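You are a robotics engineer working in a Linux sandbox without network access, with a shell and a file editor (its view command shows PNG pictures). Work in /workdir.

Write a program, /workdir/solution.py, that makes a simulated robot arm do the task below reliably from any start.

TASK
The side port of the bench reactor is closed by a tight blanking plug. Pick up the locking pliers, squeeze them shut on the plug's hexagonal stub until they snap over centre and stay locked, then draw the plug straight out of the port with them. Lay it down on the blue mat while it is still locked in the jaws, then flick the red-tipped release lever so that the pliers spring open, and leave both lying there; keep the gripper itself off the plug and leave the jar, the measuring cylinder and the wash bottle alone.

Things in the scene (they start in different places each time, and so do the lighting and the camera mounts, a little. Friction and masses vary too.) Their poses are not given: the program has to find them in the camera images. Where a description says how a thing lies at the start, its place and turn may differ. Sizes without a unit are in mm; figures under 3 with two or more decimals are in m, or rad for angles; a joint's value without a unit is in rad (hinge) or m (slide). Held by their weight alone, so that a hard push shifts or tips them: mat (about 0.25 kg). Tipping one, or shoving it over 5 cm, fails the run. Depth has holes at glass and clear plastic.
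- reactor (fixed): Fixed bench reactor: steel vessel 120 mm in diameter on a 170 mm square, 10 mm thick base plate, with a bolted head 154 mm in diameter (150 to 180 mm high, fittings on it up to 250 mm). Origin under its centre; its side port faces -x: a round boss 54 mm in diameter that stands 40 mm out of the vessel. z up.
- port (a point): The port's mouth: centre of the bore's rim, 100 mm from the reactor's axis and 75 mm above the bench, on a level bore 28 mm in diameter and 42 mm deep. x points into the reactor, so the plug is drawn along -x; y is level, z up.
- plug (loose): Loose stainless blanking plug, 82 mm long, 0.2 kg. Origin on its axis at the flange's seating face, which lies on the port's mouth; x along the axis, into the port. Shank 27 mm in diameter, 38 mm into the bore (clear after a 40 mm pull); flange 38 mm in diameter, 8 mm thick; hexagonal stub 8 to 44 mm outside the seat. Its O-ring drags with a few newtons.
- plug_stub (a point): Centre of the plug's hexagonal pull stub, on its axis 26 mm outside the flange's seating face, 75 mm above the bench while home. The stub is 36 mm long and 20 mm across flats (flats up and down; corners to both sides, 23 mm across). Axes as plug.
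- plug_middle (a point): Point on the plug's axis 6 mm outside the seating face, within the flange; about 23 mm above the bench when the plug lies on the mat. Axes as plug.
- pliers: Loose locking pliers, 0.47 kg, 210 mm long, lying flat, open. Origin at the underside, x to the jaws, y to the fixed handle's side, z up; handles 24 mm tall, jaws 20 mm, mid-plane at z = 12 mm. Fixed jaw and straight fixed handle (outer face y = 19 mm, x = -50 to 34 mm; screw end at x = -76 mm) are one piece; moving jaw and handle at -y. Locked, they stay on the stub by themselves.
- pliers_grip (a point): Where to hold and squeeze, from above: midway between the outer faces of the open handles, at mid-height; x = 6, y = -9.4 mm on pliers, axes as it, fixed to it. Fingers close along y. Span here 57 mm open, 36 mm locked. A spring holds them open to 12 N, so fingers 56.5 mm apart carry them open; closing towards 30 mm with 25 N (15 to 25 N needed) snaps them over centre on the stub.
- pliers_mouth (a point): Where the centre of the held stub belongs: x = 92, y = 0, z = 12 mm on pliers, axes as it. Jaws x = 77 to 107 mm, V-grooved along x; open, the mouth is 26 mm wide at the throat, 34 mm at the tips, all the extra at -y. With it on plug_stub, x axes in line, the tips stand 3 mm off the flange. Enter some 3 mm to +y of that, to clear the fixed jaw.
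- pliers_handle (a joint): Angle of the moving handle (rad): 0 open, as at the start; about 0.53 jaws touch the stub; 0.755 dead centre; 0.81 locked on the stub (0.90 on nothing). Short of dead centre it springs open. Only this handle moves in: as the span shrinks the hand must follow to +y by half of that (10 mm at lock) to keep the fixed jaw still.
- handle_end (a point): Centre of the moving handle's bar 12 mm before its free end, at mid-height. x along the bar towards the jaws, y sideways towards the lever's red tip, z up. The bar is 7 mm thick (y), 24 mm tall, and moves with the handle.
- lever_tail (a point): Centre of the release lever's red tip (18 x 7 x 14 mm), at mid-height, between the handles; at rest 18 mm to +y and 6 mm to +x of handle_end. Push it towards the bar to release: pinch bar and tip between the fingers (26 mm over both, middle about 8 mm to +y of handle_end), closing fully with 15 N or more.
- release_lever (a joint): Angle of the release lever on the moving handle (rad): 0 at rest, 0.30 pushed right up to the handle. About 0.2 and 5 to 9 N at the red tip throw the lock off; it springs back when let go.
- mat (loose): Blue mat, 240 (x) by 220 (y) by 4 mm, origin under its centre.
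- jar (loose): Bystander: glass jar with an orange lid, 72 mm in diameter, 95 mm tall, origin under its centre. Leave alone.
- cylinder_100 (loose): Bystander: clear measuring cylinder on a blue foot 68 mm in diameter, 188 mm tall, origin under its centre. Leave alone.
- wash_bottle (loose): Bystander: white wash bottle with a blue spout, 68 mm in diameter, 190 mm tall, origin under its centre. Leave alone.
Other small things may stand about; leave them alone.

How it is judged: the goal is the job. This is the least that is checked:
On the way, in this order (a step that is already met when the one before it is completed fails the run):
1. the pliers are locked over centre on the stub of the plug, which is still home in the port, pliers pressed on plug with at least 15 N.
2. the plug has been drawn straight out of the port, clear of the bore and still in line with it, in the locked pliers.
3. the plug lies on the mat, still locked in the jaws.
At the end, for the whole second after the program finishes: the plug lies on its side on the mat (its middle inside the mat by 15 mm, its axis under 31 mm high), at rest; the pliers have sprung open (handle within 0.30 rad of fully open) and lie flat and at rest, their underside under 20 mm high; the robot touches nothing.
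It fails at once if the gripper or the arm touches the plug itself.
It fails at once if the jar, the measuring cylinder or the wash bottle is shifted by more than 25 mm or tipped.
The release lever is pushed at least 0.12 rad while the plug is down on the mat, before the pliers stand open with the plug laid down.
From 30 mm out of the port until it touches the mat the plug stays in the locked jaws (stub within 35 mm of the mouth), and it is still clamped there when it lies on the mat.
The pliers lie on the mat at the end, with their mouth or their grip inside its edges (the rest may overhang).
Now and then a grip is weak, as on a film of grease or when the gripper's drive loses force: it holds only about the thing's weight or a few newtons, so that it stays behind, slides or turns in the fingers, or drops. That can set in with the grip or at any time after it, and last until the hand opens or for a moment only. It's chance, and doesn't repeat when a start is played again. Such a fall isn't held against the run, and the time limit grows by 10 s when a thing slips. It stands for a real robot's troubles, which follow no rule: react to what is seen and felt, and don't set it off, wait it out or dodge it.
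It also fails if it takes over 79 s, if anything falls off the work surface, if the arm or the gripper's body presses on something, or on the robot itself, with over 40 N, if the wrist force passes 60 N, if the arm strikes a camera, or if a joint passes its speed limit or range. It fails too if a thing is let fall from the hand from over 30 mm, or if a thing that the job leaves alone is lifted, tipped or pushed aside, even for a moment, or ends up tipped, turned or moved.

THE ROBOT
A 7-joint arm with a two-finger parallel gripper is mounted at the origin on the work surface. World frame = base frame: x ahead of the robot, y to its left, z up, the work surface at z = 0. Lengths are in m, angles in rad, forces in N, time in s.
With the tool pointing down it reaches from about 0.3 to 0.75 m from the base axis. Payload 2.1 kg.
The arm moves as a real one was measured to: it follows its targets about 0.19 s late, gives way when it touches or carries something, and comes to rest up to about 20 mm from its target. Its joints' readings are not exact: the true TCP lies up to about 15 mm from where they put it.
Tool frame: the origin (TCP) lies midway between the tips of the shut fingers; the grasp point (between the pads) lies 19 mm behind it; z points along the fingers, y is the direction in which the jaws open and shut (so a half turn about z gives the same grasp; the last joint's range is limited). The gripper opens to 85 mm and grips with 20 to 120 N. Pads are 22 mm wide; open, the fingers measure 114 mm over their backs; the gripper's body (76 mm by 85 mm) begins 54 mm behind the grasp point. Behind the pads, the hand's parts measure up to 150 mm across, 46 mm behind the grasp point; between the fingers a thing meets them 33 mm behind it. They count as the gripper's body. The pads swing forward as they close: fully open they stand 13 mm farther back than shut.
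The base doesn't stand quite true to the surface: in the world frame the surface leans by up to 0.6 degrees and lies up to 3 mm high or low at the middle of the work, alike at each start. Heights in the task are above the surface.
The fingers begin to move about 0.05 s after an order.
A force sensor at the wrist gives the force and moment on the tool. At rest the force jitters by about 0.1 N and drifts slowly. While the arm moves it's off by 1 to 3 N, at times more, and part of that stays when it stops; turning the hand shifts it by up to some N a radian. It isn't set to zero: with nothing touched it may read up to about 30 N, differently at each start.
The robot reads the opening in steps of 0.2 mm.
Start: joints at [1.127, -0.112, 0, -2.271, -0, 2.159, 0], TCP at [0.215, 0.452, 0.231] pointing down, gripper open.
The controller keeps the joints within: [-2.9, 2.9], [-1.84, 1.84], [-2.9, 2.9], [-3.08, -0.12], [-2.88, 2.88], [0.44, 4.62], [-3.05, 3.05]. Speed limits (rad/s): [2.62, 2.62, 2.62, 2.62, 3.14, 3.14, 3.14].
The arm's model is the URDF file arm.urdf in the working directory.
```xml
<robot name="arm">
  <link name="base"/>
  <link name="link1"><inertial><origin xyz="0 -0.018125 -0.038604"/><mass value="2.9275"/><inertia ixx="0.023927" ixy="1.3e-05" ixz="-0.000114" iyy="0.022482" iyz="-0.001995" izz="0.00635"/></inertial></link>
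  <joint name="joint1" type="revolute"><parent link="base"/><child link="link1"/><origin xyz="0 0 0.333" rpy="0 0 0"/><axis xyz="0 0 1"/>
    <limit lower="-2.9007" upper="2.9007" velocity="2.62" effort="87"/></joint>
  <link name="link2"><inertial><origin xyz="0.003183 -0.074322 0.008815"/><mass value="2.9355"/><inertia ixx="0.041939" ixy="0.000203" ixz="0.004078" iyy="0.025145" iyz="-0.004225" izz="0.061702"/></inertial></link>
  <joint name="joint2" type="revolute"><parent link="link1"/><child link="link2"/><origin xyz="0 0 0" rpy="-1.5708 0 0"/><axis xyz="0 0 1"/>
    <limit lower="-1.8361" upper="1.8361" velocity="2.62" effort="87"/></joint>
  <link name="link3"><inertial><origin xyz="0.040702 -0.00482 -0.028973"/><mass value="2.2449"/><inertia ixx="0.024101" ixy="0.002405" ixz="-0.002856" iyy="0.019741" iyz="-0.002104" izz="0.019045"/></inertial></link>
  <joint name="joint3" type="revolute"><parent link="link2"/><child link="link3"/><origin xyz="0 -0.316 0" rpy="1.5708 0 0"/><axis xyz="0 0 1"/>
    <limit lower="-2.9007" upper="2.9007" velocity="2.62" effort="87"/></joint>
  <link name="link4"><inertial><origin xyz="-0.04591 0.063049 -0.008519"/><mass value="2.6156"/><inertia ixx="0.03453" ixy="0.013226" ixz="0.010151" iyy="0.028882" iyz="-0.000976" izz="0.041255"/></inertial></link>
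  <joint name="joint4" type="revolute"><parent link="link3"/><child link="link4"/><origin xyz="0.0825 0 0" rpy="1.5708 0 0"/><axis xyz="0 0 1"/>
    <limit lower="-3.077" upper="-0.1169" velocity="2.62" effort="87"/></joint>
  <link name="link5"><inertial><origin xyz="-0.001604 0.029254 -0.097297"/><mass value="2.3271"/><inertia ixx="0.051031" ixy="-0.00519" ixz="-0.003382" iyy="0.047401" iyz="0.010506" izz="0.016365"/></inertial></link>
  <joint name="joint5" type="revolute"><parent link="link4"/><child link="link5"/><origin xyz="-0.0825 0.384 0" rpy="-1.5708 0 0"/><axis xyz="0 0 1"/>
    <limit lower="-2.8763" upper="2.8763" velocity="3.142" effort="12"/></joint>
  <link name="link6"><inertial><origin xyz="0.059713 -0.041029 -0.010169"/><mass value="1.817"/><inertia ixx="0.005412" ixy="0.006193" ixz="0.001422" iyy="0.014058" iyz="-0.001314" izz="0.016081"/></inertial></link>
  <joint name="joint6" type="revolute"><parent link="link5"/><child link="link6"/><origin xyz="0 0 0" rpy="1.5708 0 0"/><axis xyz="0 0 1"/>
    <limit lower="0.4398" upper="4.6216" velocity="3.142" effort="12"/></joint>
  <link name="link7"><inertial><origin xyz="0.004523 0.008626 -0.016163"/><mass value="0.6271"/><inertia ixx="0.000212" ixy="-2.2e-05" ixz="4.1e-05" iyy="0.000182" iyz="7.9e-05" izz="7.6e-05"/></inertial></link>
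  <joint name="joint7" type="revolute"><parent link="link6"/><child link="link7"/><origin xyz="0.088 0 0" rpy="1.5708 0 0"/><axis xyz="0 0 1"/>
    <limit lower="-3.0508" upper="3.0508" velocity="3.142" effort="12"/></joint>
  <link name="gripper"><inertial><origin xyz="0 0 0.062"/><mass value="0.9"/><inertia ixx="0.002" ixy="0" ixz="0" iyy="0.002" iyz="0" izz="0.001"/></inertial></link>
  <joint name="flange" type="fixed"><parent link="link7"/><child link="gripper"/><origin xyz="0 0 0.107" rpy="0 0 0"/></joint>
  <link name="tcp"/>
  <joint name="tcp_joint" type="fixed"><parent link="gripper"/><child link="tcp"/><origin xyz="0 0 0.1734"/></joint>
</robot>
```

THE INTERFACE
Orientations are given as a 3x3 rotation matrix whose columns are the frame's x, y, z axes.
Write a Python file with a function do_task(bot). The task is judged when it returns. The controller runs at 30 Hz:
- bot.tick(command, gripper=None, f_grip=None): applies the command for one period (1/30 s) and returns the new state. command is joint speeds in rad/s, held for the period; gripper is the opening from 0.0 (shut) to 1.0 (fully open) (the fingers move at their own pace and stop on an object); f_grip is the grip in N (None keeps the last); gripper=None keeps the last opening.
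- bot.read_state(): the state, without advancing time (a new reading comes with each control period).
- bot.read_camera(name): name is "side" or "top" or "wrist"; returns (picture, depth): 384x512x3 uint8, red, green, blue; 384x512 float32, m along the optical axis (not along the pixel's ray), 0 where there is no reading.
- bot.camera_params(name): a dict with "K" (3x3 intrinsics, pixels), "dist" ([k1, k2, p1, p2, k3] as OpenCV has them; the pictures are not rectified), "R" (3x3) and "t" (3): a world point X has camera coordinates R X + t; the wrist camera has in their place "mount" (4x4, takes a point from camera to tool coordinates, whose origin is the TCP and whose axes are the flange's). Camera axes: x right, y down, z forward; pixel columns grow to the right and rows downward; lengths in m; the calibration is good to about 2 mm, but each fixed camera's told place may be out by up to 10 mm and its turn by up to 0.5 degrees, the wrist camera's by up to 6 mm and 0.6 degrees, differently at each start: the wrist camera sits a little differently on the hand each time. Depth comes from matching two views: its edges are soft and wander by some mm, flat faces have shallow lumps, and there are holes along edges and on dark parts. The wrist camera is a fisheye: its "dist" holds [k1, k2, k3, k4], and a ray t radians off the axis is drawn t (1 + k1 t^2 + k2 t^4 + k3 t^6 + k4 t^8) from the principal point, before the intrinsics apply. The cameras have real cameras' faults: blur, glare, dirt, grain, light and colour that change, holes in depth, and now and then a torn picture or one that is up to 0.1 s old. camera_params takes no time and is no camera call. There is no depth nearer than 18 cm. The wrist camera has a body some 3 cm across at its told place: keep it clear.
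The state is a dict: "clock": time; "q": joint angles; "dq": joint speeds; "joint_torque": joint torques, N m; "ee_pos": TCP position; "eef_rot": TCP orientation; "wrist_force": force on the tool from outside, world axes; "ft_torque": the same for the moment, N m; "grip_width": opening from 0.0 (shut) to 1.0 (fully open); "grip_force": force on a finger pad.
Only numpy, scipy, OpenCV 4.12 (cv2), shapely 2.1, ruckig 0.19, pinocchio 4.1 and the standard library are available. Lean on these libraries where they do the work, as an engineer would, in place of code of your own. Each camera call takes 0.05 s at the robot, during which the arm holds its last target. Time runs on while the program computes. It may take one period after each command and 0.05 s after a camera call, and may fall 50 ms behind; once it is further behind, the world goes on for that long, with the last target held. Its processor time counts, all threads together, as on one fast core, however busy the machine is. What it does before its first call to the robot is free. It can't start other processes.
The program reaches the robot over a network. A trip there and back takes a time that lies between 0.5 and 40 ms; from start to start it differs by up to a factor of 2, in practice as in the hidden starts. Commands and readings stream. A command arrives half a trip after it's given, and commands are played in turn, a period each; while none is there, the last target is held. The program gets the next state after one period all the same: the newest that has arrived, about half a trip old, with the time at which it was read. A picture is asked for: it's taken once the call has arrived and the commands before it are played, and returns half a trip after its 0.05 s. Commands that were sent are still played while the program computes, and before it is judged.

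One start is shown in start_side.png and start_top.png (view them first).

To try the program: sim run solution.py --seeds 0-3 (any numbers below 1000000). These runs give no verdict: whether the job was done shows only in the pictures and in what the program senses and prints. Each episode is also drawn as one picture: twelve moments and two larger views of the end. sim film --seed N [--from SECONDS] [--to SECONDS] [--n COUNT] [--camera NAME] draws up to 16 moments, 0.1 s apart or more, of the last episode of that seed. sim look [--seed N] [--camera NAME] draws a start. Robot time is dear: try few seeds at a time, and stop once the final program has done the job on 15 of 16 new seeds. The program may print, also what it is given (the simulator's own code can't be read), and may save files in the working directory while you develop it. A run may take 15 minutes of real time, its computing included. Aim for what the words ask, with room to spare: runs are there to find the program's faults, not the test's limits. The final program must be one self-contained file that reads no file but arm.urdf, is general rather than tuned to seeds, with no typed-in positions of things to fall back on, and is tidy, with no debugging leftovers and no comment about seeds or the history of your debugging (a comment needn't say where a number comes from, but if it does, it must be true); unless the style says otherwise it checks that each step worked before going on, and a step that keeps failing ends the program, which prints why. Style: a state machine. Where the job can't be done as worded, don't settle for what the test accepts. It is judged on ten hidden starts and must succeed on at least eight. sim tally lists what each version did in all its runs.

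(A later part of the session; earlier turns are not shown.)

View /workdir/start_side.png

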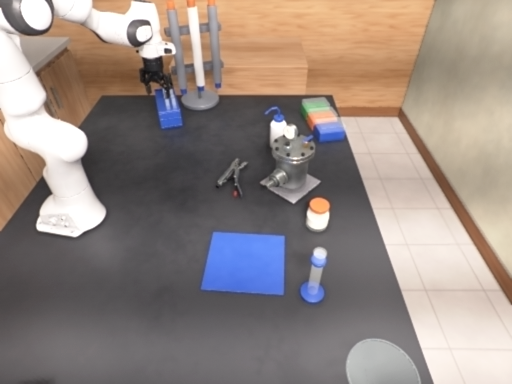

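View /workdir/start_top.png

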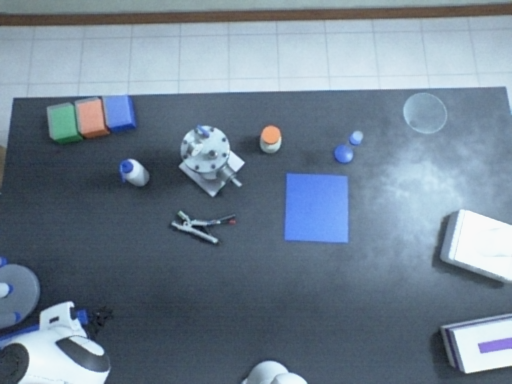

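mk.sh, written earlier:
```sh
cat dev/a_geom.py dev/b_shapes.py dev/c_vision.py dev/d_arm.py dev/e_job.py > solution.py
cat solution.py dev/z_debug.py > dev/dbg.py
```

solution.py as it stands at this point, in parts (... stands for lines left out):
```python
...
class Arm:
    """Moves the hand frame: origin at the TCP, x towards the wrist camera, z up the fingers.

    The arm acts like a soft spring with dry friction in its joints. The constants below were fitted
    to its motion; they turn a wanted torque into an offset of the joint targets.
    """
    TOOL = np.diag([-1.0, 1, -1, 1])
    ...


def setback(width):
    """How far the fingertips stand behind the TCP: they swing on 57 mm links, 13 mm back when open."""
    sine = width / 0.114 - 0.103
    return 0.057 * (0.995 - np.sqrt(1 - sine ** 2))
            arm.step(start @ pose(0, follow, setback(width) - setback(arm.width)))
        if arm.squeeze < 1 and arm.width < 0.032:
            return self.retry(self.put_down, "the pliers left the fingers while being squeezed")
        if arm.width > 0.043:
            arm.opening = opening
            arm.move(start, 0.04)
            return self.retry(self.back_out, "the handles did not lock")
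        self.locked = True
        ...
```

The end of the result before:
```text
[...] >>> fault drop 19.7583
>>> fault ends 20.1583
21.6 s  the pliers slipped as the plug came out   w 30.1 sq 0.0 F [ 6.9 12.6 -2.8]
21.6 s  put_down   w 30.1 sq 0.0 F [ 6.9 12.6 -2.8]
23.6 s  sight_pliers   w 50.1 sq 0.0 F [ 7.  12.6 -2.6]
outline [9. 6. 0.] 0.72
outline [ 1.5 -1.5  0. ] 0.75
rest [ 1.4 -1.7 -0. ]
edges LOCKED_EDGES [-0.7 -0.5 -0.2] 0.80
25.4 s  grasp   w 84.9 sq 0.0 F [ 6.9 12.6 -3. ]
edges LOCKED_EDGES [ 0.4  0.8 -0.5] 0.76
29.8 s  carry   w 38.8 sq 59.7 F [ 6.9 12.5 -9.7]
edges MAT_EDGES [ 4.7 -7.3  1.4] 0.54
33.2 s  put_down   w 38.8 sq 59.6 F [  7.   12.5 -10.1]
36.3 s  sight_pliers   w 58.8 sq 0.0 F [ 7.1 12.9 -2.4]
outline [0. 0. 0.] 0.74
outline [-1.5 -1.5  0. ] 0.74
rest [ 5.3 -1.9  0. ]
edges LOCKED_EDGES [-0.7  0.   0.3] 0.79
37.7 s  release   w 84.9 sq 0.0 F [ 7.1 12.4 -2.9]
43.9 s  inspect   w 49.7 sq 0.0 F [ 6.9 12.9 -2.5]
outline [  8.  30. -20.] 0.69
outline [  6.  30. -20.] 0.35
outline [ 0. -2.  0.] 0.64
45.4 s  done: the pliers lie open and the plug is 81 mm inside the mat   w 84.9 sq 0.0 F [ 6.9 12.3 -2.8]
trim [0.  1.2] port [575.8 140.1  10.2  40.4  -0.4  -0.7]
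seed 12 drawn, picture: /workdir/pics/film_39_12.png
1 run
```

```bash
cd /workdir; python3 - <<'E'
def rep(s,a,b):
    assert s.count(a)==1,(s.count(a),a);return s.replace(a,b)
s=open('dev/e_job.py').read()
s=rep(s,'''        if arm.width > 0.043:
            arm.opening = opening
''','''        unlocked = arm.width > 0.043
        if arm.squeeze < 35 and arm.width < 0.047:      # in doubt: only unlocked handles follow the fingers out
            arm.fingers(arm.width + 0.005)
            unlocked = arm.squeeze > 2
        if unlocked:
            arm.opening = opening
''')
open('dev/e_job.py','w').write(s)
s=open('dev/d_arm.py').read()
s=rep(s,'''The constants below were fitted
    to its motion; they turn a wanted torque into an offset of the joint targets.''','''The constants below model that
    (a part at the flange and a part in the joints) and turn a wanted torque into a target offset.''')
s=rep(s,"they swing on 57 mm links, 13 mm back when open.","an arc that ends 13 mm back when fully open.")
open('dev/d_arm.py','w').write(s)
E
sh dev/mk.sh; awk 'length>120{print FILENAME":"FNR}' solution.py; wc solution.py; sed -n '/^# -* the job/,$p' solution.py
```

```bash
cd /workdir; sed -n '1,/^# -* arm/p' solution.py
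```

```text
 1007  5837 48778 solution.py
# ---------------------------------------------------------------------------- the job

PLIERS_WEIGHT, PLUG_WEIGHT = 4.6, 2.0
HAND_POINTS = mm((0, 57, 0), (0, -57, 0), (0, 75, 65), (0, -75, 65), (38, 0, 73), (93, 12, 130))
PLIERS_POINTS = {False: mm((107, 22, 0), (98, -32, 0), (50, 19, 0), (-76, 17, 0), (-20, -45, 0), (-79, -92, 0)),
                 True: mm((158, 13, 0), (158, -13, 0), (112, 19, -7), (112, -19, -7), (-76, 17, 0), (-100, -29, 0))}
STANDOFF = pose(-0.048, 0.005)      # jaws in front of the stub, which points between them
ENTERED = pose(-0.001, 0.002)
DRAW = 0.068                        # pull that leaves the plug well clear of the port
NEARLY_OUT = 0.028                  # beyond this the bore would no longer carry plug and pliers
ATTEMPTS = 3


def strongest(fits):
    return max(fits, key=lambda fit: fit[1])


class Job:
    """State machine: each state is a method that does one step, checks it and returns the next."""

    def __init__(self, bot):
        self.bot, self.arm = bot, Arm(bot)
        self.top, self.wrist = Camera(bot, "top"), Camera(bot, "wrist")
        self.home = self.arm.hand
        self.port = self.mat = self.pliers = self.obstacles = self.bench = None
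        self.offset = np.eye(4)         # from the top camera's results to the wrist camera's
        self.held = None                # pose of the pliers in the hand
        self.reference = None           # the same, as the slip check measured it at the grasp
        self.trim = np.zeros(2)         # makes up for the wrist camera's misplacement, along the hand's x and y
        self.locked = False
        self.lost = False               # the pliers may lie some way from self.pliers
        self.slips = 0
        self.setbacks = Counter()

    def run(self):
        state = self.survey
        while state:
            self.say(state.__name__)
            state = state()

    def say(self, text):
        print(f"{self.arm.state['clock']:5.1f} s  {text}")

    def retry(self, state, reason):
        """Go to state to mend what went wrong, unless that has gone wrong too often."""
        self.setbacks[reason] += 1
        if self.setbacks[reason] > ATTEMPTS:
            raise Failure(f"{reason}, {self.setbacks[reason]} times")
        self.say(reason)
        return state

    # ---- helpers

    def look(self, near=False):
        """A wrist view from rest. Near the bench there is no depth, so the last plane is kept."""
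        arm = self.arm
        arm.settle()
        before = arm.hand
        frames = [self.bot.read_camera("wrist") for _ in range(3)]
        arm.step()
        hand = pin.SE3.Interpolate(pin.SE3(before), pin.SE3(arm.hand), 0.5).homogeneous
        view = View(self.wrist, hand @ arm.TOOL @ self.wrist.mount, frames, hand[:2, 3], 0.3, self.mat,
                    self.bench if near else None)
        view.hand, self.bench = hand, view.bench
        return view

    def overhead(self):
        frames = [self.bot.read_camera("top") for _ in range(3)]
        return View(self.top, self.top.place, frames, WORK_CENTRE, 0.45)

    def search_bench(self, view):
        pliers, score = view.match_outline(self.parts, view.raised(0.013, 0.045), view.bench @ pose(*WORK_CENTRE),
                                           0.024, WORK_HALF, 0.004, degrees(180, 5))
        self.pliers = self.offset @ pliers
        return score > 0.3

    @property
    def parts(self):
        return LOCKED_PARTS if self.locked else OPEN_PARTS

    @property
    def edges(self):
        return LOCKED_EDGES if self.locked else OPEN_EDGES

    def aim(self, H):
        """The hand pose that puts the fingers where the wrist camera sees H."""
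        return H @ pose(*self.trim)

    def travel(self, H, speed, until=None):
        """Move to H by the least detour that keeps hand and load clear of what stands about."""
        body = HAND_POINTS
        if self.held is not None:
            body = np.vstack([body, apply(self.held, PLIERS_POINTS[self.locked])])
        middle = (self.arm.goal[:3, 3] + H[:3, 3]) / 2
        near = self.obstacles[np.linalg.norm(self.obstacles[:, :2] - middle[:2], axis=1) < 0.45]
        away = np.r_[middle[:2] - (self.port @ pose(STUB_REACH))[:2, 3], 0]
        options = []
        for detour, rise in [(d, 0) for d in (0, 0.04, 0.08, 0.12, 0.16)] + [(0.08, 0.15), (0.08, 0.3)]:
            via = middle + detour * away / np.linalg.norm(away) + (0, 0, rise)
            at = self.arm.path(H, via)[0]
            gaps = np.vstack([apply(at(s)[0], body) for s in np.linspace(0, 1, 15)])[:, None] - near
            gaps[..., 2] = np.maximum(gaps[..., 2], 0)
            clearance = np.linalg.norm(gaps, axis=2).reshape(15, -1).min(axis=1, initial=1.0)
            options.append((clearance.min() - min(0.035, clearance[0] - 0.004, clearance[-1] - 0.004), via))
            if options[-1][0] >= 0:
                break
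        return self.arm.move(H, speed, max(options, key=lambda option: option[0])[1], until)

    def push_guard(self, limit):
        """Test for a force on the hand beyond limit, counted from now."""
        zero = self.arm.force
        return lambda: np.linalg.norm(self.arm.force - zero) > limit

    def grip_guard(self):
        """Test for a grip that has gone slack or moved along the tapering handles, counted from now."""
        arm, width, squeeze = self.arm, self.arm.width, self.arm.squeeze
        return lambda: arm.squeeze < 0.3 * squeeze or abs(arm.width - width) > 1.2 * MM

    def measure_hold(self, view, pitches=(0.0,)):
        """Pose of the pliers in the hand, from the picture."""
        spans = dict(x=0.008, y=0.004, yaw=0.04, pitch=0.12)
        fits = [view.fit_edges(self.edges, view.hand @ self.held @ pose(pitch=p), spans, True) for p in pitches]
        return inv(view.hand) @ strongest(fits)[0]

    def has_slipped(self, view):
        """Whether the pliers have moved in the fingers. Glare can mimic that, so each alarm raises the bar."""
        moved = np.linalg.norm(apply(self.measure_hold(view, (0.0, 0.2, 0.4, -0.2)) - self.reference, MOUTH))
        slipped = self.arm.squeeze < 2 or moved > (0.016 if self.locked else 0.012) + 0.002 * self.slips
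        self.slips += slipped
        return slipped

    def close_on_open_handles(self):
        """Close until the spring answers, and a little further. The span tells where the fingers are."""
        arm = self.arm
        for first in (True, False):
            arm.fingers(OPEN_SPAN + 0.004, 25)
            while arm.squeeze < 5:
                if arm.opening < OPEN_SPAN - 0.007:
                    return False
                arm.opening -= 0.4 * MM
                arm.step()
            behind = np.clip((arm.width - OPEN_SPAN) / TAPER, -0.008 - self.trim[0], 0.008 - self.trim[0])
            if abs(behind) < 0.0035 or not first:
                break
            self.trim[0] += behind
            arm.soft = False
            arm.fingers(OPEN_SPAN + 0.01)
            arm.move(arm.goal @ pose(behind), 0.05)
            arm.settle()
            arm.soft = True
        arm.fingers(arm.width - 1.3 * MM)
        return arm.squeeze > 4 and abs(arm.width - OPEN_SPAN) < 0.007

    def close_on_locked_handles(self):
        arm = self.arm
        arm.fingers(0.030, 60)
        return arm.squeeze > 40 and arm.width < 0.044

    def let_go(self):
        arm = self.arm
        arm.load, arm.soft, self.held = 0.0, True, None
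        arm.fingers(arm.width + 0.02 if self.locked else 0.08)
        arm.soft = False

    def rise(self):
        self.arm.soft = False
        self.arm.move(pose(z=max(0.03, 0.075 - self.arm.goal[2, 3])) @ self.arm.goal, 0.2)
        self.arm.opening = 0.085

    # ---- states

    def survey(self):
        """Find everything roughly with the top camera."""
        try:
            view = self.overhead()
            self.port, self.mat = find_reactor(view), find_mat(view)
        except Failure as reason:
            return self.retry(self.survey, str(reason))
        if not self.search_bench(view):
            return self.retry(self.survey, "the pliers were not found")
        self.obstacles = find_obstacles(view, self.pliers)
        return self.sight_port

    def sight_port(self):
        """Measure the port from above, which also ties the top camera's results to the arm."""
        unseen = "the plug was not seen in the port"
        self.travel(self.port @ pose(-0.09, 0, 0.19 + 0.015 * self.setbacks[unseen]), 0.45)
        view = self.look()
        port, score = view.match_outline(PORT_OUTLINE, view.raised(0.06, 0.115), view.on_bench(self.port), 0.082,
                                         (0.04, 0.04), 0.0015, degrees(4, 2))
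        if score < 0.3:
            return self.retry(self.sight_port, unseen)
        port, _ = view.fit_edges(PORT_EDGES, port, dict(x=0.005, y=0.004, yaw=0.09))
        self.offset = shift(port[:3, 3] - self.port[:3, 3])
        self.port, self.mat, self.pliers = port, self.offset @ self.mat, self.offset @ self.pliers
        self.obstacles = apply(self.offset, self.obstacles)
        return self.sight_pliers

    def sight_pliers(self):
        """Measure the lying pliers from above and choose what is to be done with them."""
        above = self.pliers @ pose(-0.03, -0.009)
        self.travel(pose(*above[:2, 3], 0.125, yaw_of(above)), 0.35)
        view = self.look()
        raised = view.raised(0.015, 0.06)
        if self.lost:
            self.pliers, _ = view.match_outline(self.parts, raised, view.on_bench(self.pliers), 0.026,
                                                (0.14, 0.14), 0.003, degrees(180, 5))
        pliers, score = view.match_outline(self.parts, raised, view.on_bench(self.pliers), 0.026,
                                           (0.025, 0.025), 0.0015, degrees(8, 2))
        if score < 0.3:
            return self.retry(self.search, "the pliers are not where they were expected")
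        self.lost = False
        self.pliers = view.rest_on_depth(self.parts, pliers)
        if abs(apply(inv(pliers) @ self.pliers, PLIERS_POINTS[False])[:, 2]).max() < 0.004:
            self.pliers = pliers
        self.pliers, _ = view.fit_edges(self.edges, self.pliers, dict(x=0.004, y=0.004, yaw=0.04), True)
        aside = inv(above) @ self.pliers
        if np.linalg.norm(aside[:2, 3]) > 0.08 or abs(yaw_of(aside)) > 0.6:
            return self.retry(self.sight_pliers, "the pliers lie too far aside for a close look")
        if self.locked and self.lies_on_mat():
            return self.release
        return self.grasp

    def lies_on_mat(self):
        plug, grip = inside_mat(self.mat, apply(self.pliers, np.array([PLUG_MIDDLE, GRIP_LOCKED[:3, 3]])))
        return plug > 0.035 and grip > 0.01

    def search(self):
        """Draw the arm back and look for the pliers over the whole bench."""
        self.travel(pose(*self.home[:3, 3], yaw_of(self.home) - np.pi / 2), 0.5)
        self.arm.settle()
        if not self.search_bench(self.overhead()):
            return self.retry(self.search, "the pliers were not found")
        self.lost = True
        return self.sight_pliers

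    def grasp(self):
        """Grip the handles from above and lift the pliers."""
        arm = self.arm
        width = 0.038 if self.locked else OPEN_SPAN
        grip = self.aim(self.pliers @ (GRIP_LOCKED if self.locked else GRIP_OPEN) @ pose(z=0.0035 - setback(width)))
        stub = apply(inv(grip) @ self.port, np.c_[PORT_OUTLINE[0], np.zeros(len(PORT_OUTLINE[0]))])
        if not self.locked and shapely.Polygon(stub[:, :2]).distance(shapely.box(-0.038, -0.075, 0.038, 0.075)) < 0.006:
            raise Failure("the pliers lie where the gripper would touch the plug")
        arm.opening = width + 0.022
        arm.move(grip @ pose(z=0.04), 0.2)
        if not arm.move(grip, 0.08, until=self.push_guard(7)) and (inv(grip) @ arm.hand)[2, 3] > 0.009:
            self.rise()
            return self.retry(self.sight_pliers, "the fingers landed on something")
        arm.settle()
        arm.soft = True
        if not (self.close_on_locked_handles() if self.locked else self.close_on_open_handles()):
            self.let_go()
            self.rise()
            return self.retry(self.sight_pliers, "the fingers got no hold on the handles")
        view = self.look(near=True)
        self.pliers, _ = view.fit_edges(self.edges, self.pliers, dict(x=0.006, y=0.008, yaw=0.06), True)
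        self.held = inv(view.hand) @ self.pliers
        self.reference = self.measure_hold(view)
        if not self.locked:     # the fixed handle's outer face is now against the left pad
            self.trim[1] = np.clip(arm.width / 2 - apply(self.held, mm(6, 19, 12))[1], -0.006, 0.006)
        arm.load, arm.soft = PLIERS_WEIGHT + PLUG_WEIGHT * self.locked, False
        slack = self.grip_guard()
        front = apply(inv(self.port) @ self.pliers, PLIERS_POINTS[self.locked])
        under = max(front[abs(front[:, 1]) < 0.05, 0], default=-1) - (0.01 if self.locked else -0.03)
        if under > 0:           # they fell under the port: out from there before going up
            arm.move(pose(z=0.008) @ arm.goal, 0.08)
            arm.move(shift(-self.port[:3, 0] * under) @ arm.goal, 0.08, until=self.push_guard(15))
        arm.move(pose(z=0.035) @ arm.goal, 0.12)
        if self.has_slipped(self.look(near=True)) or slack():
            return self.retry(self.put_down, "the pliers slipped as they were lifted")
        return self.carry if self.locked else self.line_up

    def line_up(self):
        """Bring the open jaws in front of the stub and measure it from there."""
        unclear = "the stub was not seen clearly"
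        standoff = self.port @ STANDOFF @ pose(-0.012 * self.setbacks[unclear])
        if not self.travel(standoff @ SEAT @ inv(self.held), 0.25, self.grip_guard()):
            return self.retry(self.put_down, "the grip gave way on the way to the port")
        view = self.look()
        if self.has_slipped(view):
            return self.retry(self.put_down, "the pliers slipped on the way to the port")
        self.held = inv(view.hand) @ view.fit_edges(self.edges, view.hand @ self.held,
                                                    dict(x=0.005, y=0.003, yaw=0.03), True)[0]
        port, strength = view.fit_edges(PORT_EDGES, view.on_bench(self.port), dict(x=0.007, y=0.008, yaw=0.03))
        if strength < 0.28:
            return self.retry(self.line_up, unclear)
        self.port = port
        return self.enter

    def enter(self):
        """Slide the jaws over the stub, giving way where they touch it."""
        arm = self.arm
        hand = SEAT @ inv(self.held)
        arm.move(self.port @ STANDOFF @ pose(0.008) @ hand, 0.06)
        arm.settle()
        zero, slack = arm.force, self.grip_guard()

        def blocked():
            push = self.port[:3, :3].T @ (arm.force - zero)
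            arm.soft = arm.soft or np.linalg.norm(push) > 2.5
            return push[0] < -6 or np.linalg.norm(push) > 10 or slack()

        arm.move(self.port @ ENTERED @ hand, 0.035, until=blocked)
        view = self.look(near=True)
        short = -(inv(self.port @ SEAT) @ view.hand @ self.held)[0, 3]
        if short > 0.009 or self.has_slipped(view):
            return self.retry(self.back_out, "the jaws did not go over the stub")
        return self.lock

    def back_out(self):
        """Take the open jaws off the stub again, so that the pliers can be gripped afresh."""
        self.arm.soft = True
        self.arm.move(self.port @ STANDOFF @ pose(-0.01) @ SEAT @ inv(self.held), 0.06)
        self.arm.soft = False
        return self.put_down

    def lock(self):
        """Squeeze the handles over centre while the hand follows to keep the fixed jaw still."""
        arm = self.arm
        start, width, opening = arm.goal, arm.width, arm.opening
        arm.soft, arm.grip = True, 50
        for target in [*np.arange(opening, 0.030, -0.7 * MM), *[0.030] * 6]:
            arm.opening = target
            shrink = width - max(arm.width, 0.037)
            follow = shrink / 2 - (ENTERED[1, 3] + 0.0015) * np.clip(shrink / 0.012, 0, 1)
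            arm.step(start @ pose(0, follow, setback(width) - setback(arm.width)))
        if arm.squeeze < 1 and arm.width < 0.032:
            return self.retry(self.put_down, "the pliers left the fingers while being squeezed")
        unlocked = arm.width > 0.043
        if arm.squeeze < 35 and arm.width < 0.047:      # in doubt: only unlocked handles follow the fingers out
            arm.fingers(arm.width + 0.005)
            unlocked = arm.squeeze > 2
        if unlocked:
            arm.opening = opening
            arm.move(start, 0.04)
            return self.retry(self.back_out, "the handles did not lock")
        self.locked = True
        self.pliers = arm.hand @ pose(y=(arm.width - width) / 2) @ self.held
        return self.draw

    def sight_in_port(self, view, shifts=(0.0,)):
        """Update the pose of the pliers that hang on the plug; returns how far that has come out."""
        level = view.on_bench(self.pliers, SEAT[2, 3])
        fits = [view.fit_edges(self.edges, level @ pose(x), dict(x=0.012, y=0.005, yaw=0.04), True) for x in shifts]
        self.pliers, _ = strongest(fits)
        return -(inv(self.port @ SEAT) @ self.pliers)[0, 3]

    def draw(self):
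        """Pull the plug out along the bore."""
        arm = self.arm
        if not self.close_on_locked_handles():
            return self.retry(self.regrip, "the grip on the locked pliers is weak")
        arm.move(arm.hand, 0.05)
        view = self.look(near=True)
        out = self.sight_in_port(view)
        self.held = inv(view.hand) @ self.pliers
        self.reference = self.measure_hold(view)
        start, zero, slack, jammed = arm.goal, arm.force, self.grip_guard(), self.push_guard(25)
        end = shift(-self.port[:3, 0] * (DRAW - out)) @ start

        def trouble():
            drawn = out + np.linalg.norm((arm.hand - start)[:3, 3])
            arm.load = PLIERS_WEIGHT + PLUG_WEIGHT * np.clip((drawn - NEARLY_OUT) / 0.01, 0, 1)
            return jammed() or (slack() and drawn < NEARLY_OUT)

        if not arm.move(end, 0.04, until=trouble):
            arm.move(arm.hand, 0.05)
            self.pliers = arm.hand @ self.held
            return self.retry(self.regrip, "the plug did not come with the hand")
        arm.soft = False
        view = self.look()
        self.pliers = view.hand @ self.held
        if self.has_slipped(view) or slack():
            if arm.squeeze > 2 and self.sight_in_port(view, (0, 0.02, 0.04, 0.06)) < NEARLY_OUT:
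                return self.retry(self.regrip, "the plug did not come with the hand")
            return self.retry(self.put_down, "the pliers slipped as the plug came out")
        _, strength = view.fit_edges(PLUG_EDGES, self.pliers, dict(y=0.002, yaw=0.01))
        if strength < 0.4 and zero[2] - arm.force[2] < 0.4 * PLUG_WEIGHT:
            raise Failure("the jaws came away without the plug")
        return self.carry

    def regrip(self):
        """Take a fresh hold of the pliers while they hang on the plug in the port."""
        arm = self.arm
        self.let_go()
        self.sight_in_port(self.look(near=True))
        arm.move(self.aim(self.pliers @ GRIP_LOCKED @ pose(z=0.002)), 0.06, until=self.push_guard(8))
        arm.settle()
        arm.soft = True
        arm.fingers(0.030, 30)
        if arm.squeeze < 2:
            self.let_go()
            self.rise()
            self.lost = True
            return self.retry(self.sight_pliers, "the pliers no longer hang in the port")
        arm.load = PLIERS_WEIGHT
        return self.draw

    def place_on_mat(self):
        """Pose for the pliers with the jaws over the mat's middle, heading as at the port."""
        return self.mat @ pose(yaw=yaw_of(self.port) - yaw_of(self.mat)) @ pose(-0.07)

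    def carry(self):
        """Take the plug over the mat and measure the mat from there."""
        if not self.travel(self.place_on_mat() @ pose(z=0.055) @ inv(self.held), 0.22, self.grip_guard()):
            return self.retry(self.put_down, "the grip gave way on the way to the mat")
        view = self.look()
        mat, strength = view.fit_edges(MAT_EDGES, view.on_bench(self.mat), dict(x=0.02, y=0.02, yaw=0.08), True,
                                       20 * view.blueness())
        if strength > 0.3:
            self.mat = mat
        if self.has_slipped(view):
            return self.retry(self.put_down, "the pliers slipped on the way to the mat")
        self.arm.move(self.place_on_mat() @ pose(z=0.024, pitch=-0.03) @ inv(self.held), 0.12)
        return self.put_down

    def put_down(self):
        """Lower the pliers until they rest on what is below, then open the hand and look at them."""
        arm = self.arm
        arm.settle()
        self.pliers = arm.hand @ self.held
        height = (inv(self.bench) @ self.pliers)[2, 3]
        if arm.squeeze > 0.5:
            zero, weight = arm.force, arm.load
            if height > 0.03:
                arm.move(pose(z=0.025 - height) @ arm.goal, 0.1, until=self.push_guard(weight + 6))
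            arm.soft = True
            lowest = (inv(self.bench) @ arm.goal @ self.held)[2, 3] + 0.008
            arm.move(pose(z=-lowest) @ arm.goal, 0.035, until=lambda: arm.force[2] - zero[2] > weight + 1)
            arm.move(arm.hand, 0.08)
        self.let_go()
        self.rise()
        self.lost = True
        return self.sight_pliers

    def release(self):
        """Pinch the red tip against the handle's bar, then let the handle go."""
        arm = self.arm
        flat = self.bench @ pose(*(inv(self.bench) @ self.pliers @ PINCH)[:2, 3], 0, yaw_of(self.pliers @ PINCH))
        pinch = self.aim(flat @ pose(z=MAT_TOP + 0.004))
        arm.opening = 0.046
        arm.move(pinch @ pose(z=0.04), 0.2)
        arm.settle()
        if not arm.move(pinch, 0.06, until=self.push_guard(6)) and (inv(pinch) @ arm.hand)[2, 3] > 0.007:
            self.rise()
            return self.retry(self.sight_pliers, "the fingers landed on the handle")
        arm.settle()
        arm.soft, arm.grip = True, 30
        for target in np.arange(0.04, 0.0, -1.2 * MM):
            arm.opening = target
            arm.step()
        arm.fingers(0.0)
        for target in np.arange(arm.width, 0.05, 1.5 * MM):
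            arm.opening = target
            arm.step()
        self.rise()
        return self.inspect

    def inspect(self):
        """Check that the pliers lie open on the mat, with the plug beside or between their jaws."""
        above = self.pliers @ pose(-0.01, -0.009)
        self.travel(pose(*above[:2, 3], 0.16, yaw_of(above)), 0.3)
        view = self.look()
        raised, near = view.raised(0.015, 0.06), view.on_bench(self.pliers)
        (pliers, is_open), (_, is_locked) = (
            view.match_outline(parts, raised, near, 0.028, (0.06, 0.06), 0.002, degrees(50, 2.5))
            for parts in (OPEN_PARTS, LOCKED_PARTS[:3]))
        if is_locked > is_open:
            self.lost = True
            return self.retry(self.sight_pliers, "the pliers did not spring open")
        if is_open < 0.4:
            return self.retry(self.inspect, "the pliers were not seen to lie open")
        plug, score = view.match_outline([PLUG_OUTLINE], view.raised(0.015, 0.055), pliers @ pose(PLUG_MIDDLE[0]),
                                         0.03, (0.05, 0.05), 0.002, degrees(60, 10))
        margins = inside_mat(self.mat, np.array([plug[:3, 3], (pliers @ GRIP_OPEN)[:3, 3]]))
        if score < 0.2 or margins[0] < 0.015 or margins[1] < 0:
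            return self.retry(self.inspect, "plug and pliers were not seen to lie on the mat")
        self.say(f"done: the pliers lie open and the plug is {margins[0] / MM:.0f} mm inside the mat")
        return None


def do_task(bot):
    try:
        Job(bot).run()
    except Failure as reason:
        print("stopped:", reason)
```

```text
"""Draw the blanking plug out of the reactor with locking pliers, lay it on the mat, release it.

Poses are 4x4 matrices in the world frame as the joint readings give it. That frame is only
locally true, so every fine move is based on a wrist picture taken close to where it happens.
"""
from collections import Counter

import cv2
import numpy as np
import pinocchio as pin
import ruckig
import shapely
from scipy.optimize import least_squares

cv2.setNumThreads(1)
DT = 1 / 30
MM = 1e-3


class Failure(Exception):
    """The job cannot go on."""


# ---------------------------------------------------------------------------- geometry

def pose(x=0.0, y=0.0, z=0.0, yaw=0.0, pitch=0.0, roll=0.0):
    T = np.eye(4)
    T[:3, :3] = pin.rpy.rpyToMatrix(roll, pitch, yaw)
    T[:3, 3] = x, y, z
    return T


def shift(v):
    return pose(*v)


def apply(T, points):
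    return points @ T[:3, :3].T + T[:3, 3]


def inv(T):
    return np.linalg.inv(T)


def yaw_of(T):
    return np.arctan2(T[1, 0], T[0, 0])


def wrap(angle):
    return (angle + np.pi) % (2 * np.pi) - np.pi


def mm(*rows):
    return np.array(rows, float) * MM


# ---------------------------------------------------------------------------- shapes

# The plug from above, about its middle, and where that is on the pliers that hold it.
PLUG_OUTLINE = mm((-38, 11), (-2, 11), (-2, 19), (6, 19), (6, 13), (44, 13),
                  (44, -13), (6, -13), (6, -19), (-2, -19), (-2, -11), (-38, -11))
PLUG_MIDDLE = mm(114, 0, 12)

# Outlines of the pliers from above, in their own frame, measured in wrist pictures.
FIXED_PART = mm((-76, 7), (-76, 17), (-50, 19), (45, 19), (81, 26), (82, 22), (107, 22), (107, 12),
                (68, 12), (68, -6), (42, -6), (42, 5), (-50, 5))
OPEN_PARTS = [
    FIXED_PART,
    mm((52, -7), (60, -7), (74, -15), (101, -23), (98, -32), (71, -24), (52, -13)),
    mm((42, -6), (-2, -26), (-42, -49), (-85, -71), (-82, -77), (-55, -64), (-79, -89), (-73, -94),
       (-30, -53), (-5, -38), (33, -27), (48, -15)),
    mm((-32, 4), (-22, 4), (6, -14), (2, -23)),
]
LOCKED_PARTS = [
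    FIXED_PART,
    mm((55, -6), (77, -11), (107, -11), (107, -19), (77, -20), (53, -14)),
    mm((50, -6), (2, -2), (-46, -3), (-96, -2), (-96, -9), (-52, -10), (-101, -23), (-100, -29), (-35, -14),
       (-8, -13), (33, -22), (53, -16)),
    PLUG_OUTLINE + PLUG_MIDDLE[:2],
]


def segments(*rows):
    """Level edges (x0, y0, x1, y1, z) in mm as pairs of points."""
    return [(mm(x0, y0, z), mm(x1, y1, z)) for x0, y0, x1, y1, z in rows]


def chain(points):
    return list(zip(points, points[1:]))


def arc(x, radius, z):
    """The upper part of a circle about a line along x, as short edges."""
    return chain([mm(x, radius * np.sin(a), z + radius * np.cos(a)) for a in np.linspace(-1.4, 1.4, 9)])


# Edges of the pliers' top faces, each with the steel on its right.
RIVET = chain([mm(58 + 4.2 * np.cos(a), 4.2 * np.sin(a), 24) for a in np.linspace(0, 2 * np.pi, 21)])
FIXED_EDGES = RIVET + segments((47, 19.5, 80, 25.5, 23), (83, 22, 105, 22, 22), (106.5, 22, 106.5, 15, 22),
                               (104, 14.5, 80, 14.5, 22), (78, 14, 70, 12.7, 23), (68, 11, 68, -5, 24),
                               (42, -4, 42, 3, 24), (40, 4.7, -15, 4.7, 24), (35, 19, 45, 19, 24))
OPEN_EDGES = FIXED_EDGES + segments((100, -25, 98, -31.5, 22), (96, -31.5, 73, -24.5, 22),
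                                    (69, -24, 54, -14, 22), (0, -25, 40, -7, 24))
LOCKED_EDGES = FIXED_EDGES + segments((106.5, -12, 106.5, -18, 22), (104, -19, 80, -19, 22), (74, -19, 56, -13, 22))
PLUG_EDGES = segments((82, 5.8, 108, 5.8, 22), (108, -5.8, 82, -5.8, 22),
                      (138, 11, 154, 11, 16), (154, -11, 138, -11, 16))

# The slanting handle meets only the rear edge of a pad. Gripped a little ahead of the nominal place,
# the pliers have their weight over that edge and do not tip in the spring's light hold.
GRIP_OPEN = pose(0.013, -0.0097)
GRIP_LOCKED = pose(0.013, 0.0)
OPEN_SPAN, TAPER = 0.0574, 0.28     # finger opening at first contact there, and its loss per length ahead
PINCH = pose(-0.0895, -0.023, 0, 0.26) @ pose(0.001, 0.008)     # between bar and red tip, when locked
MOUTH = mm(92, 0, 12)
SEAT = pose(-0.092, 0, 0.063)       # the pliers on the stub, in the port's frame

MAT_OUTLINE = [mm((-120, -110), (120, -110), (120, 110), (-120, 110))]
MAT_EDGES = segments((-110, 110, 110, 110, 4), (120, 100, 120, -100, 4),
                     (110, -110, -110, -110, 4), (-120, -100, -120, 100, 4))
MAT_TOP = 0.004

STUB_REACH = 0.126          # from the reactor's axis to the stub's centre
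# Edges of plug, boss and base plate. The port's frame: on the bench under the stub's centre, x inwards.
PORT_EDGES = (segments((-17, 11.5, 14, 11.5, 75), (-17, -11.5, 14, -11.5, 75),
                       (-17, 5.8, 16, 5.8, 85), (-17, -5.8, 16, -5.8, 85), (-18, -5, -18, 5, 85))
              + [(mm(-18, s * 5.8, 85), mm(-18, s * 11.5, 75)) for s in (-1, 1)]
              + arc(18, 19, 75) + arc(26, 27, 75)
              + segments((29, 26.5, 55, 26.5, 80), (29, -26.5, 55, -26.5, 80),
                         (41, -83, 41, -45, 10), (41, 45, 41, 83, 10),
                         (43, 85, 100, 85, 10), (43, -85, 100, -85, 10)))
PORT_OUTLINE = [mm((-18, -11), (-18, 11), (18, 11), (18, 19), (26, 19), (26, 27), (55, 27),
                   (55, -27), (26, -27), (26, -19), (18, -19), (18, -11))]


# ---------------------------------------------------------------------------- vision

class Camera:
    """Lens model of one camera."""

    def __init__(self, bot, name):
        self.name = name
        params = bot.camera_params(name)
        self.K, self.dist = np.array(params["K"]), np.array(params["dist"])
        pixels = np.dstack(np.meshgrid(np.arange(512.0), np.arange(384.0)))
        if name == "wrist":
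            self.mount = np.array(params["mount"])
            flat = (pixels - self.K[:2, 2]) / np.diag(self.K)[:2]
            radius = np.linalg.norm(flat, axis=2, keepdims=True) + 1e-9
            angles = np.linspace(0, 1.4, 400)
            flat *= np.tan(np.interp(radius, self.fisheye(angles), angles)) / radius
        else:
            self.place = inv(pin.SE3(np.array(params["R"]), np.array(params["t"])).homogeneous)
            flat = cv2.undistortPoints(pixels.reshape(-1, 1, 2), self.K, self.dist).reshape(384, 512, 2)
        self.rays = np.dstack([flat, np.ones((384, 512))])

    def fisheye(self, t):
        return t * np.polyval([*self.dist[::-1], 1], t * t)

    def project(self, P):
        if self.name == "wrist":
            radius = np.hypot(P[..., 0], P[..., 1]) + 1e-9
            flat = P[..., :2] * (self.fisheye(np.arctan2(radius, P[..., 2])) / radius)[..., None]
        else:
            flat = P[..., :2] / P[..., 2:]
            k1, k2, _, _, k3 = self.dist
            flat = flat * np.polyval([k3, k2, k1, 1], (flat ** 2).sum(-1, keepdims=True))
        return flat * np.diag(self.K)[:2] + self.K[:2, 2]


class View:
    """Three pictures from one place, merged, with the bench's plane as they show it."""

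    def __init__(self, camera, place, frames, centre, radius, mat=None, bench=None):
        self.camera, self.place = camera, place
        self.colour = self.middle([f[0] for f in frames])
        depth = self.middle([f[1] for f in frames])
        self.seen = depth > 0
        self.points = apply(place, camera.rays * depth[..., None])
        if bench is None:
            bench = self.fit_bench(self.points[::3, ::3][self.seen[::3, ::3]], centre, radius, mat)
        self.bench = bench
        self.height = (self.points - bench[:3, 3]) @ bench[:3, 2]

    @staticmethod
    def middle(images):
        """Median of three, which drops a torn picture."""
        a, b, c = images
        return np.maximum(np.minimum(a, b), np.minimum(np.maximum(a, b), c))

    @staticmethod
    def fit_bench(points, centre, radius, mat):
        """Frame that lies in the bench and otherwise follows the world frame."""
        if mat is not None:
            points[:, 2] -= MAT_TOP * (inside_mat(mat, points) > 0)
        points = points[(np.linalg.norm(points[:, :2] - centre, axis=1) < radius) & (abs(points[:, 2]) < 0.04)]
        if len(points) < 100:
            raise Failure("the bench is not in view")
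        A = np.c_[points[:, :2] - centre, np.ones(len(points))]
        plane = np.array([0, 0, np.median(points[:, 2])])
        for band in (0.015, 0.008, 0.005, 0.004, 0.003):
            near = abs(A @ plane - points[:, 2]) < band
            plane = np.linalg.lstsq(A[near], points[near, 2], rcond=None)[0]
        return pose(*centre, plane[2], 0, -plane[0], plane[1]) @ pose(*-np.asarray(centre))

    def blueness(self):
        red, _, blue = cv2.split(cv2.GaussianBlur(self.colour, (0, 0), 1).astype(np.float32))
        return (blue - red) / (blue + red + 20)

    def pixels(self, points):
        return self.camera.project(apply(inv(self.place), points)).astype(np.float32)

    def on_bench(self, T, z=0.0):
        """The pose T laid flat at height z over this view's bench."""
        local = inv(self.bench) @ T
        return self.bench @ pose(local[0, 3], local[1, 3], z, yaw_of(local))

    def plan(self, image, frame, z, half, step):
        """The image redrawn on the plane z of frame: columns along x, rows along y."""
        x, y = np.meshgrid(*(np.arange(-h, h + step / 2, step) for h in half))
        uv = self.pixels(apply(frame, np.dstack([x, y, np.full_like(x, z)])))
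        return cv2.remap(image, uv, None, cv2.INTER_LINEAR)

    def raised(self, low, high):
        """Per pixel: 1 at a height in the band, -1 below it, 0 without a reading."""
        return np.select([~self.seen, self.height < low, self.height > high], [0, -1, -0.3], 1)

    def match_outline(self, parts, evidence, frame, z, half, step, yaws, rim=0.009):
        """Find an outline that lies z above frame, within half of its origin and at one of yaws.

        Returns its pose and a score up to 1: evidence high inside the outline and low on a rim around it.
        """
        n = int((np.linalg.norm(np.vstack(parts), axis=1).max() + rim) / step) + 2
        half = np.round(np.asarray(half) / step) * step
        plan = self.plan(evidence.astype(np.float32), frame, z, half + n * step, step)
        brush = cv2.getStructuringElement(cv2.MORPH_ELLIPSE, (2 * round(rim / step) + 1,) * 2)
        best = (-np.inf, None)
        for yaw in yaws:
            shape = np.zeros((2 * n + 1, 2 * n + 1), np.uint8)
            for part in parts:
                corners = part @ pose(yaw=yaw)[:2, :2].T / step + n
                cv2.fillPoly(shape, [np.round(corners * 16).astype(np.int32)], 1, shift=4)
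            around = cv2.dilate(shape, brush) - shape
            template = (shape / shape.sum() - around / around.sum()).astype(np.float32) / 2
            _, score, _, cell = cv2.minMaxLoc(cv2.matchTemplate(plan, template, cv2.TM_CCORR))
            if score > best[0]:
                best = (score, frame @ pose(*(np.array(cell) * step - half), 0, yaw))
        return best[1], best[0]

    def fit_edges(self, edges, T, spans, bright=False, grey=None):
        """Move the pose T until the model's edges lie on edges in the picture.

        spans gives the search range for each free argument of pose(). With bright, edges that are
        lighter on their right count more. Returns the pose and the mean edge strength, 0 to 1.
        """
        if grey is None:
            grey = cv2.GaussianBlur(np.sqrt(self.colour.mean(axis=2, dtype=np.float32) + 5), (0, 0), 0.6)
        points, along = [], []
        for a, b in edges:
            count = max(1, round(np.linalg.norm(b - a) / 0.004))
            points += [a + (b - a) * (i + 0.5) / count for i in range(count)]
            along += [(b - a) / np.linalg.norm(b - a)] * count
        points, along = np.array(points), np.array(along)
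        names, span = list(spans), np.array(list(spans.values()))
        offsets = np.arange(-24, 24.1, 0.25, dtype=np.float32)
        count = {2: 25, 3: 17, 4: 11}[len(names)]
        grid = np.stack(np.meshgrid(*[np.linspace(-1, 1, count, dtype=np.float32)] * len(names)), -1)
        grid = grid.reshape(-1, len(names))
        for scale in (1.0, 0.3, 0.1):
            uv = self.pixels(apply(T, points))
            tangent = self.pixels(apply(T, points + along * MM)) - uv
            tangent /= np.linalg.norm(tangent, axis=1, keepdims=True)
            normal = tangent[:, ::-1] * np.float32([-1, 1])
            line = uv[:, None] + normal[:, None] * offsets[:, None]
            profile = sum(cv2.remap(grey, line + k * tangent[:, None], None, cv2.INTER_CUBIC) for k in (-1, 0, 1)) / 3
            slope = np.gradient(profile, 0.25, axis=1)
            strength = abs(slope) / (abs(slope) + 0.5)
            if bright:
                strength *= np.where(slope > 0, 1.0, 0.4).astype(np.float32)
            moves = np.array([((self.pixels(apply(T @ pose(**{name: s * 0.1}), points)) - uv) * normal).sum(1)
                              for name, s in zip(names, span)]) * np.float32(10 * scale)
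            blur = max(0.3, 4 * abs(moves).mean(axis=1).max() / (count - 1))
            smooth = cv2.GaussianBlur(strength, (0, 1), blur)
            cells = np.clip(grid @ moves * 4 + 96.5, 0, len(offsets) - 1).astype(np.int32)
            scores = smooth.ravel()[cells + np.arange(len(points)) * len(offsets)].mean(axis=1)
            T = T @ pose(**dict(zip(names, grid[scores.argmax()] * span * scale)))
        return T, float(scores.max())

    def rest_on_depth(self, parts, T):
        """Lift and tilt the pliers' pose T to the depth seen on their handles."""
        local = apply(inv(T), self.points[self.seen & (self.height > 0.014)])
        local = local[(local[:, 0] > -0.045) & (local[:, 0] < 0.066) & (local[:, 2] < 0.06)]
        handles = shapely.union(shapely.Polygon(parts[0]), shapely.Polygon(parts[2])).buffer(-0.0025)
        local = local[shapely.contains_xy(handles, local[:, 0], local[:, 1])]
        if len(local) < 60:
            return T
        A, top = np.c_[np.ones(len(local)), local[:, :2]], local[:, 2] - 0.0235
        lift, along, across = least_squares(lambda c: A @ c - top, np.zeros(3), loss="soft_l1", f_scale=MM).x
        return T @ pose(z=lift, pitch=-along, roll=across if abs(across) > 0.12 else 0.0)


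def inside_mat(mat, points):
    """How far inside the mat's edges the points lie."""
    return (mm(120, 110) - abs(apply(inv(mat), points)[..., :2])).min(axis=-1)


def degrees(limit, step):
    return np.radians(np.arange(-limit, limit + step / 2, step))


WORK_CENTRE, WORK_HALF = np.array([0.52, 0.0]), (0.27, 0.48)     # the part of the bench within reach


def find_reactor(view):
    """Pose of the point on the bench under the stub, from the head's disc and the port below it."""
    frame, step = view.bench @ pose(*WORK_CENTRE), 0.003
    disc = 0.077 * np.array([(np.cos(a), np.sin(a)) for a in np.arange(0, 6.28, 0.15)])
    head, score = view.match_outline([disc], view.raised(0.14, 0.27), frame, 0.178, (0.35, 0.48), step, [0])
    if score < 0.5:
        raise Failure("the reactor was not found")
    port = [PORT_OUTLINE[0] - (STUB_REACH, 0)]
    axis, score = view.match_outline(port, view.raised(0.055, 0.115), head, 0.082, (0.003, 0.003), step,
                                     degrees(120, 2))
    if score < 0.3:
        raise Failure("the reactor's port was not found")
    return axis @ pose(-STUB_REACH)


def find_mat(view):
    """Pose of the mat's centre: a blue rectangle that lies flat on the bench."""
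    blueness = view.blueness()
    flat = view.seen & (abs(view.height) < 0.015)
    low, high = np.percentile(blueness[flat], [50, 99])
    evidence = np.clip((blueness - low) / (high - low) * 3 - 1.4, -1, 1) * flat
    mat, score = view.match_outline(MAT_OUTLINE, evidence, view.bench @ pose(*WORK_CENTRE), MAT_TOP, WORK_HALF,
                                    0.005, degrees(90, 4), 0.04)
    if score < 0.35:
        raise Failure("the mat was not found")
    return mat


def find_obstacles(view, pliers):
    """Points on everything that stands on the bench, but for the pliers. Glass shows as holes."""
    kernel = np.ones((3, 3), np.uint8)
    solid = view.seen & (view.height > 0.018) & (view.height < 0.3)
    solid = view.points[cv2.morphologyEx(solid.astype(np.uint8), cv2.MORPH_OPEN, kernel) > 0]
    rays = view.camera.rays[cv2.erode((~view.seen).astype(np.uint8), kernel) > 0] @ view.place[:3, :3].T
    glass = view.place[:3, 3] + rays * (0.05 - view.place[2, 3]) / rays[:, 2:]
    points = np.unique(np.round(np.vstack([solid, glass]), 2), axis=0)
    local = apply(inv(pliers), points)
    outline = shapely.MultiPoint(np.vstack(OPEN_PARTS)).convex_hull.buffer(0.018)
    on_pliers = shapely.contains_xy(outline, local[:, 0], local[:, 1]) & (local[:, 2] < 0.06)
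    return points[~on_pliers & (abs(points[:, :2] - WORK_CENTRE) < (0.4, 0.6)).all(axis=1)]


# ---------------------------------------------------------------------------- arm
```

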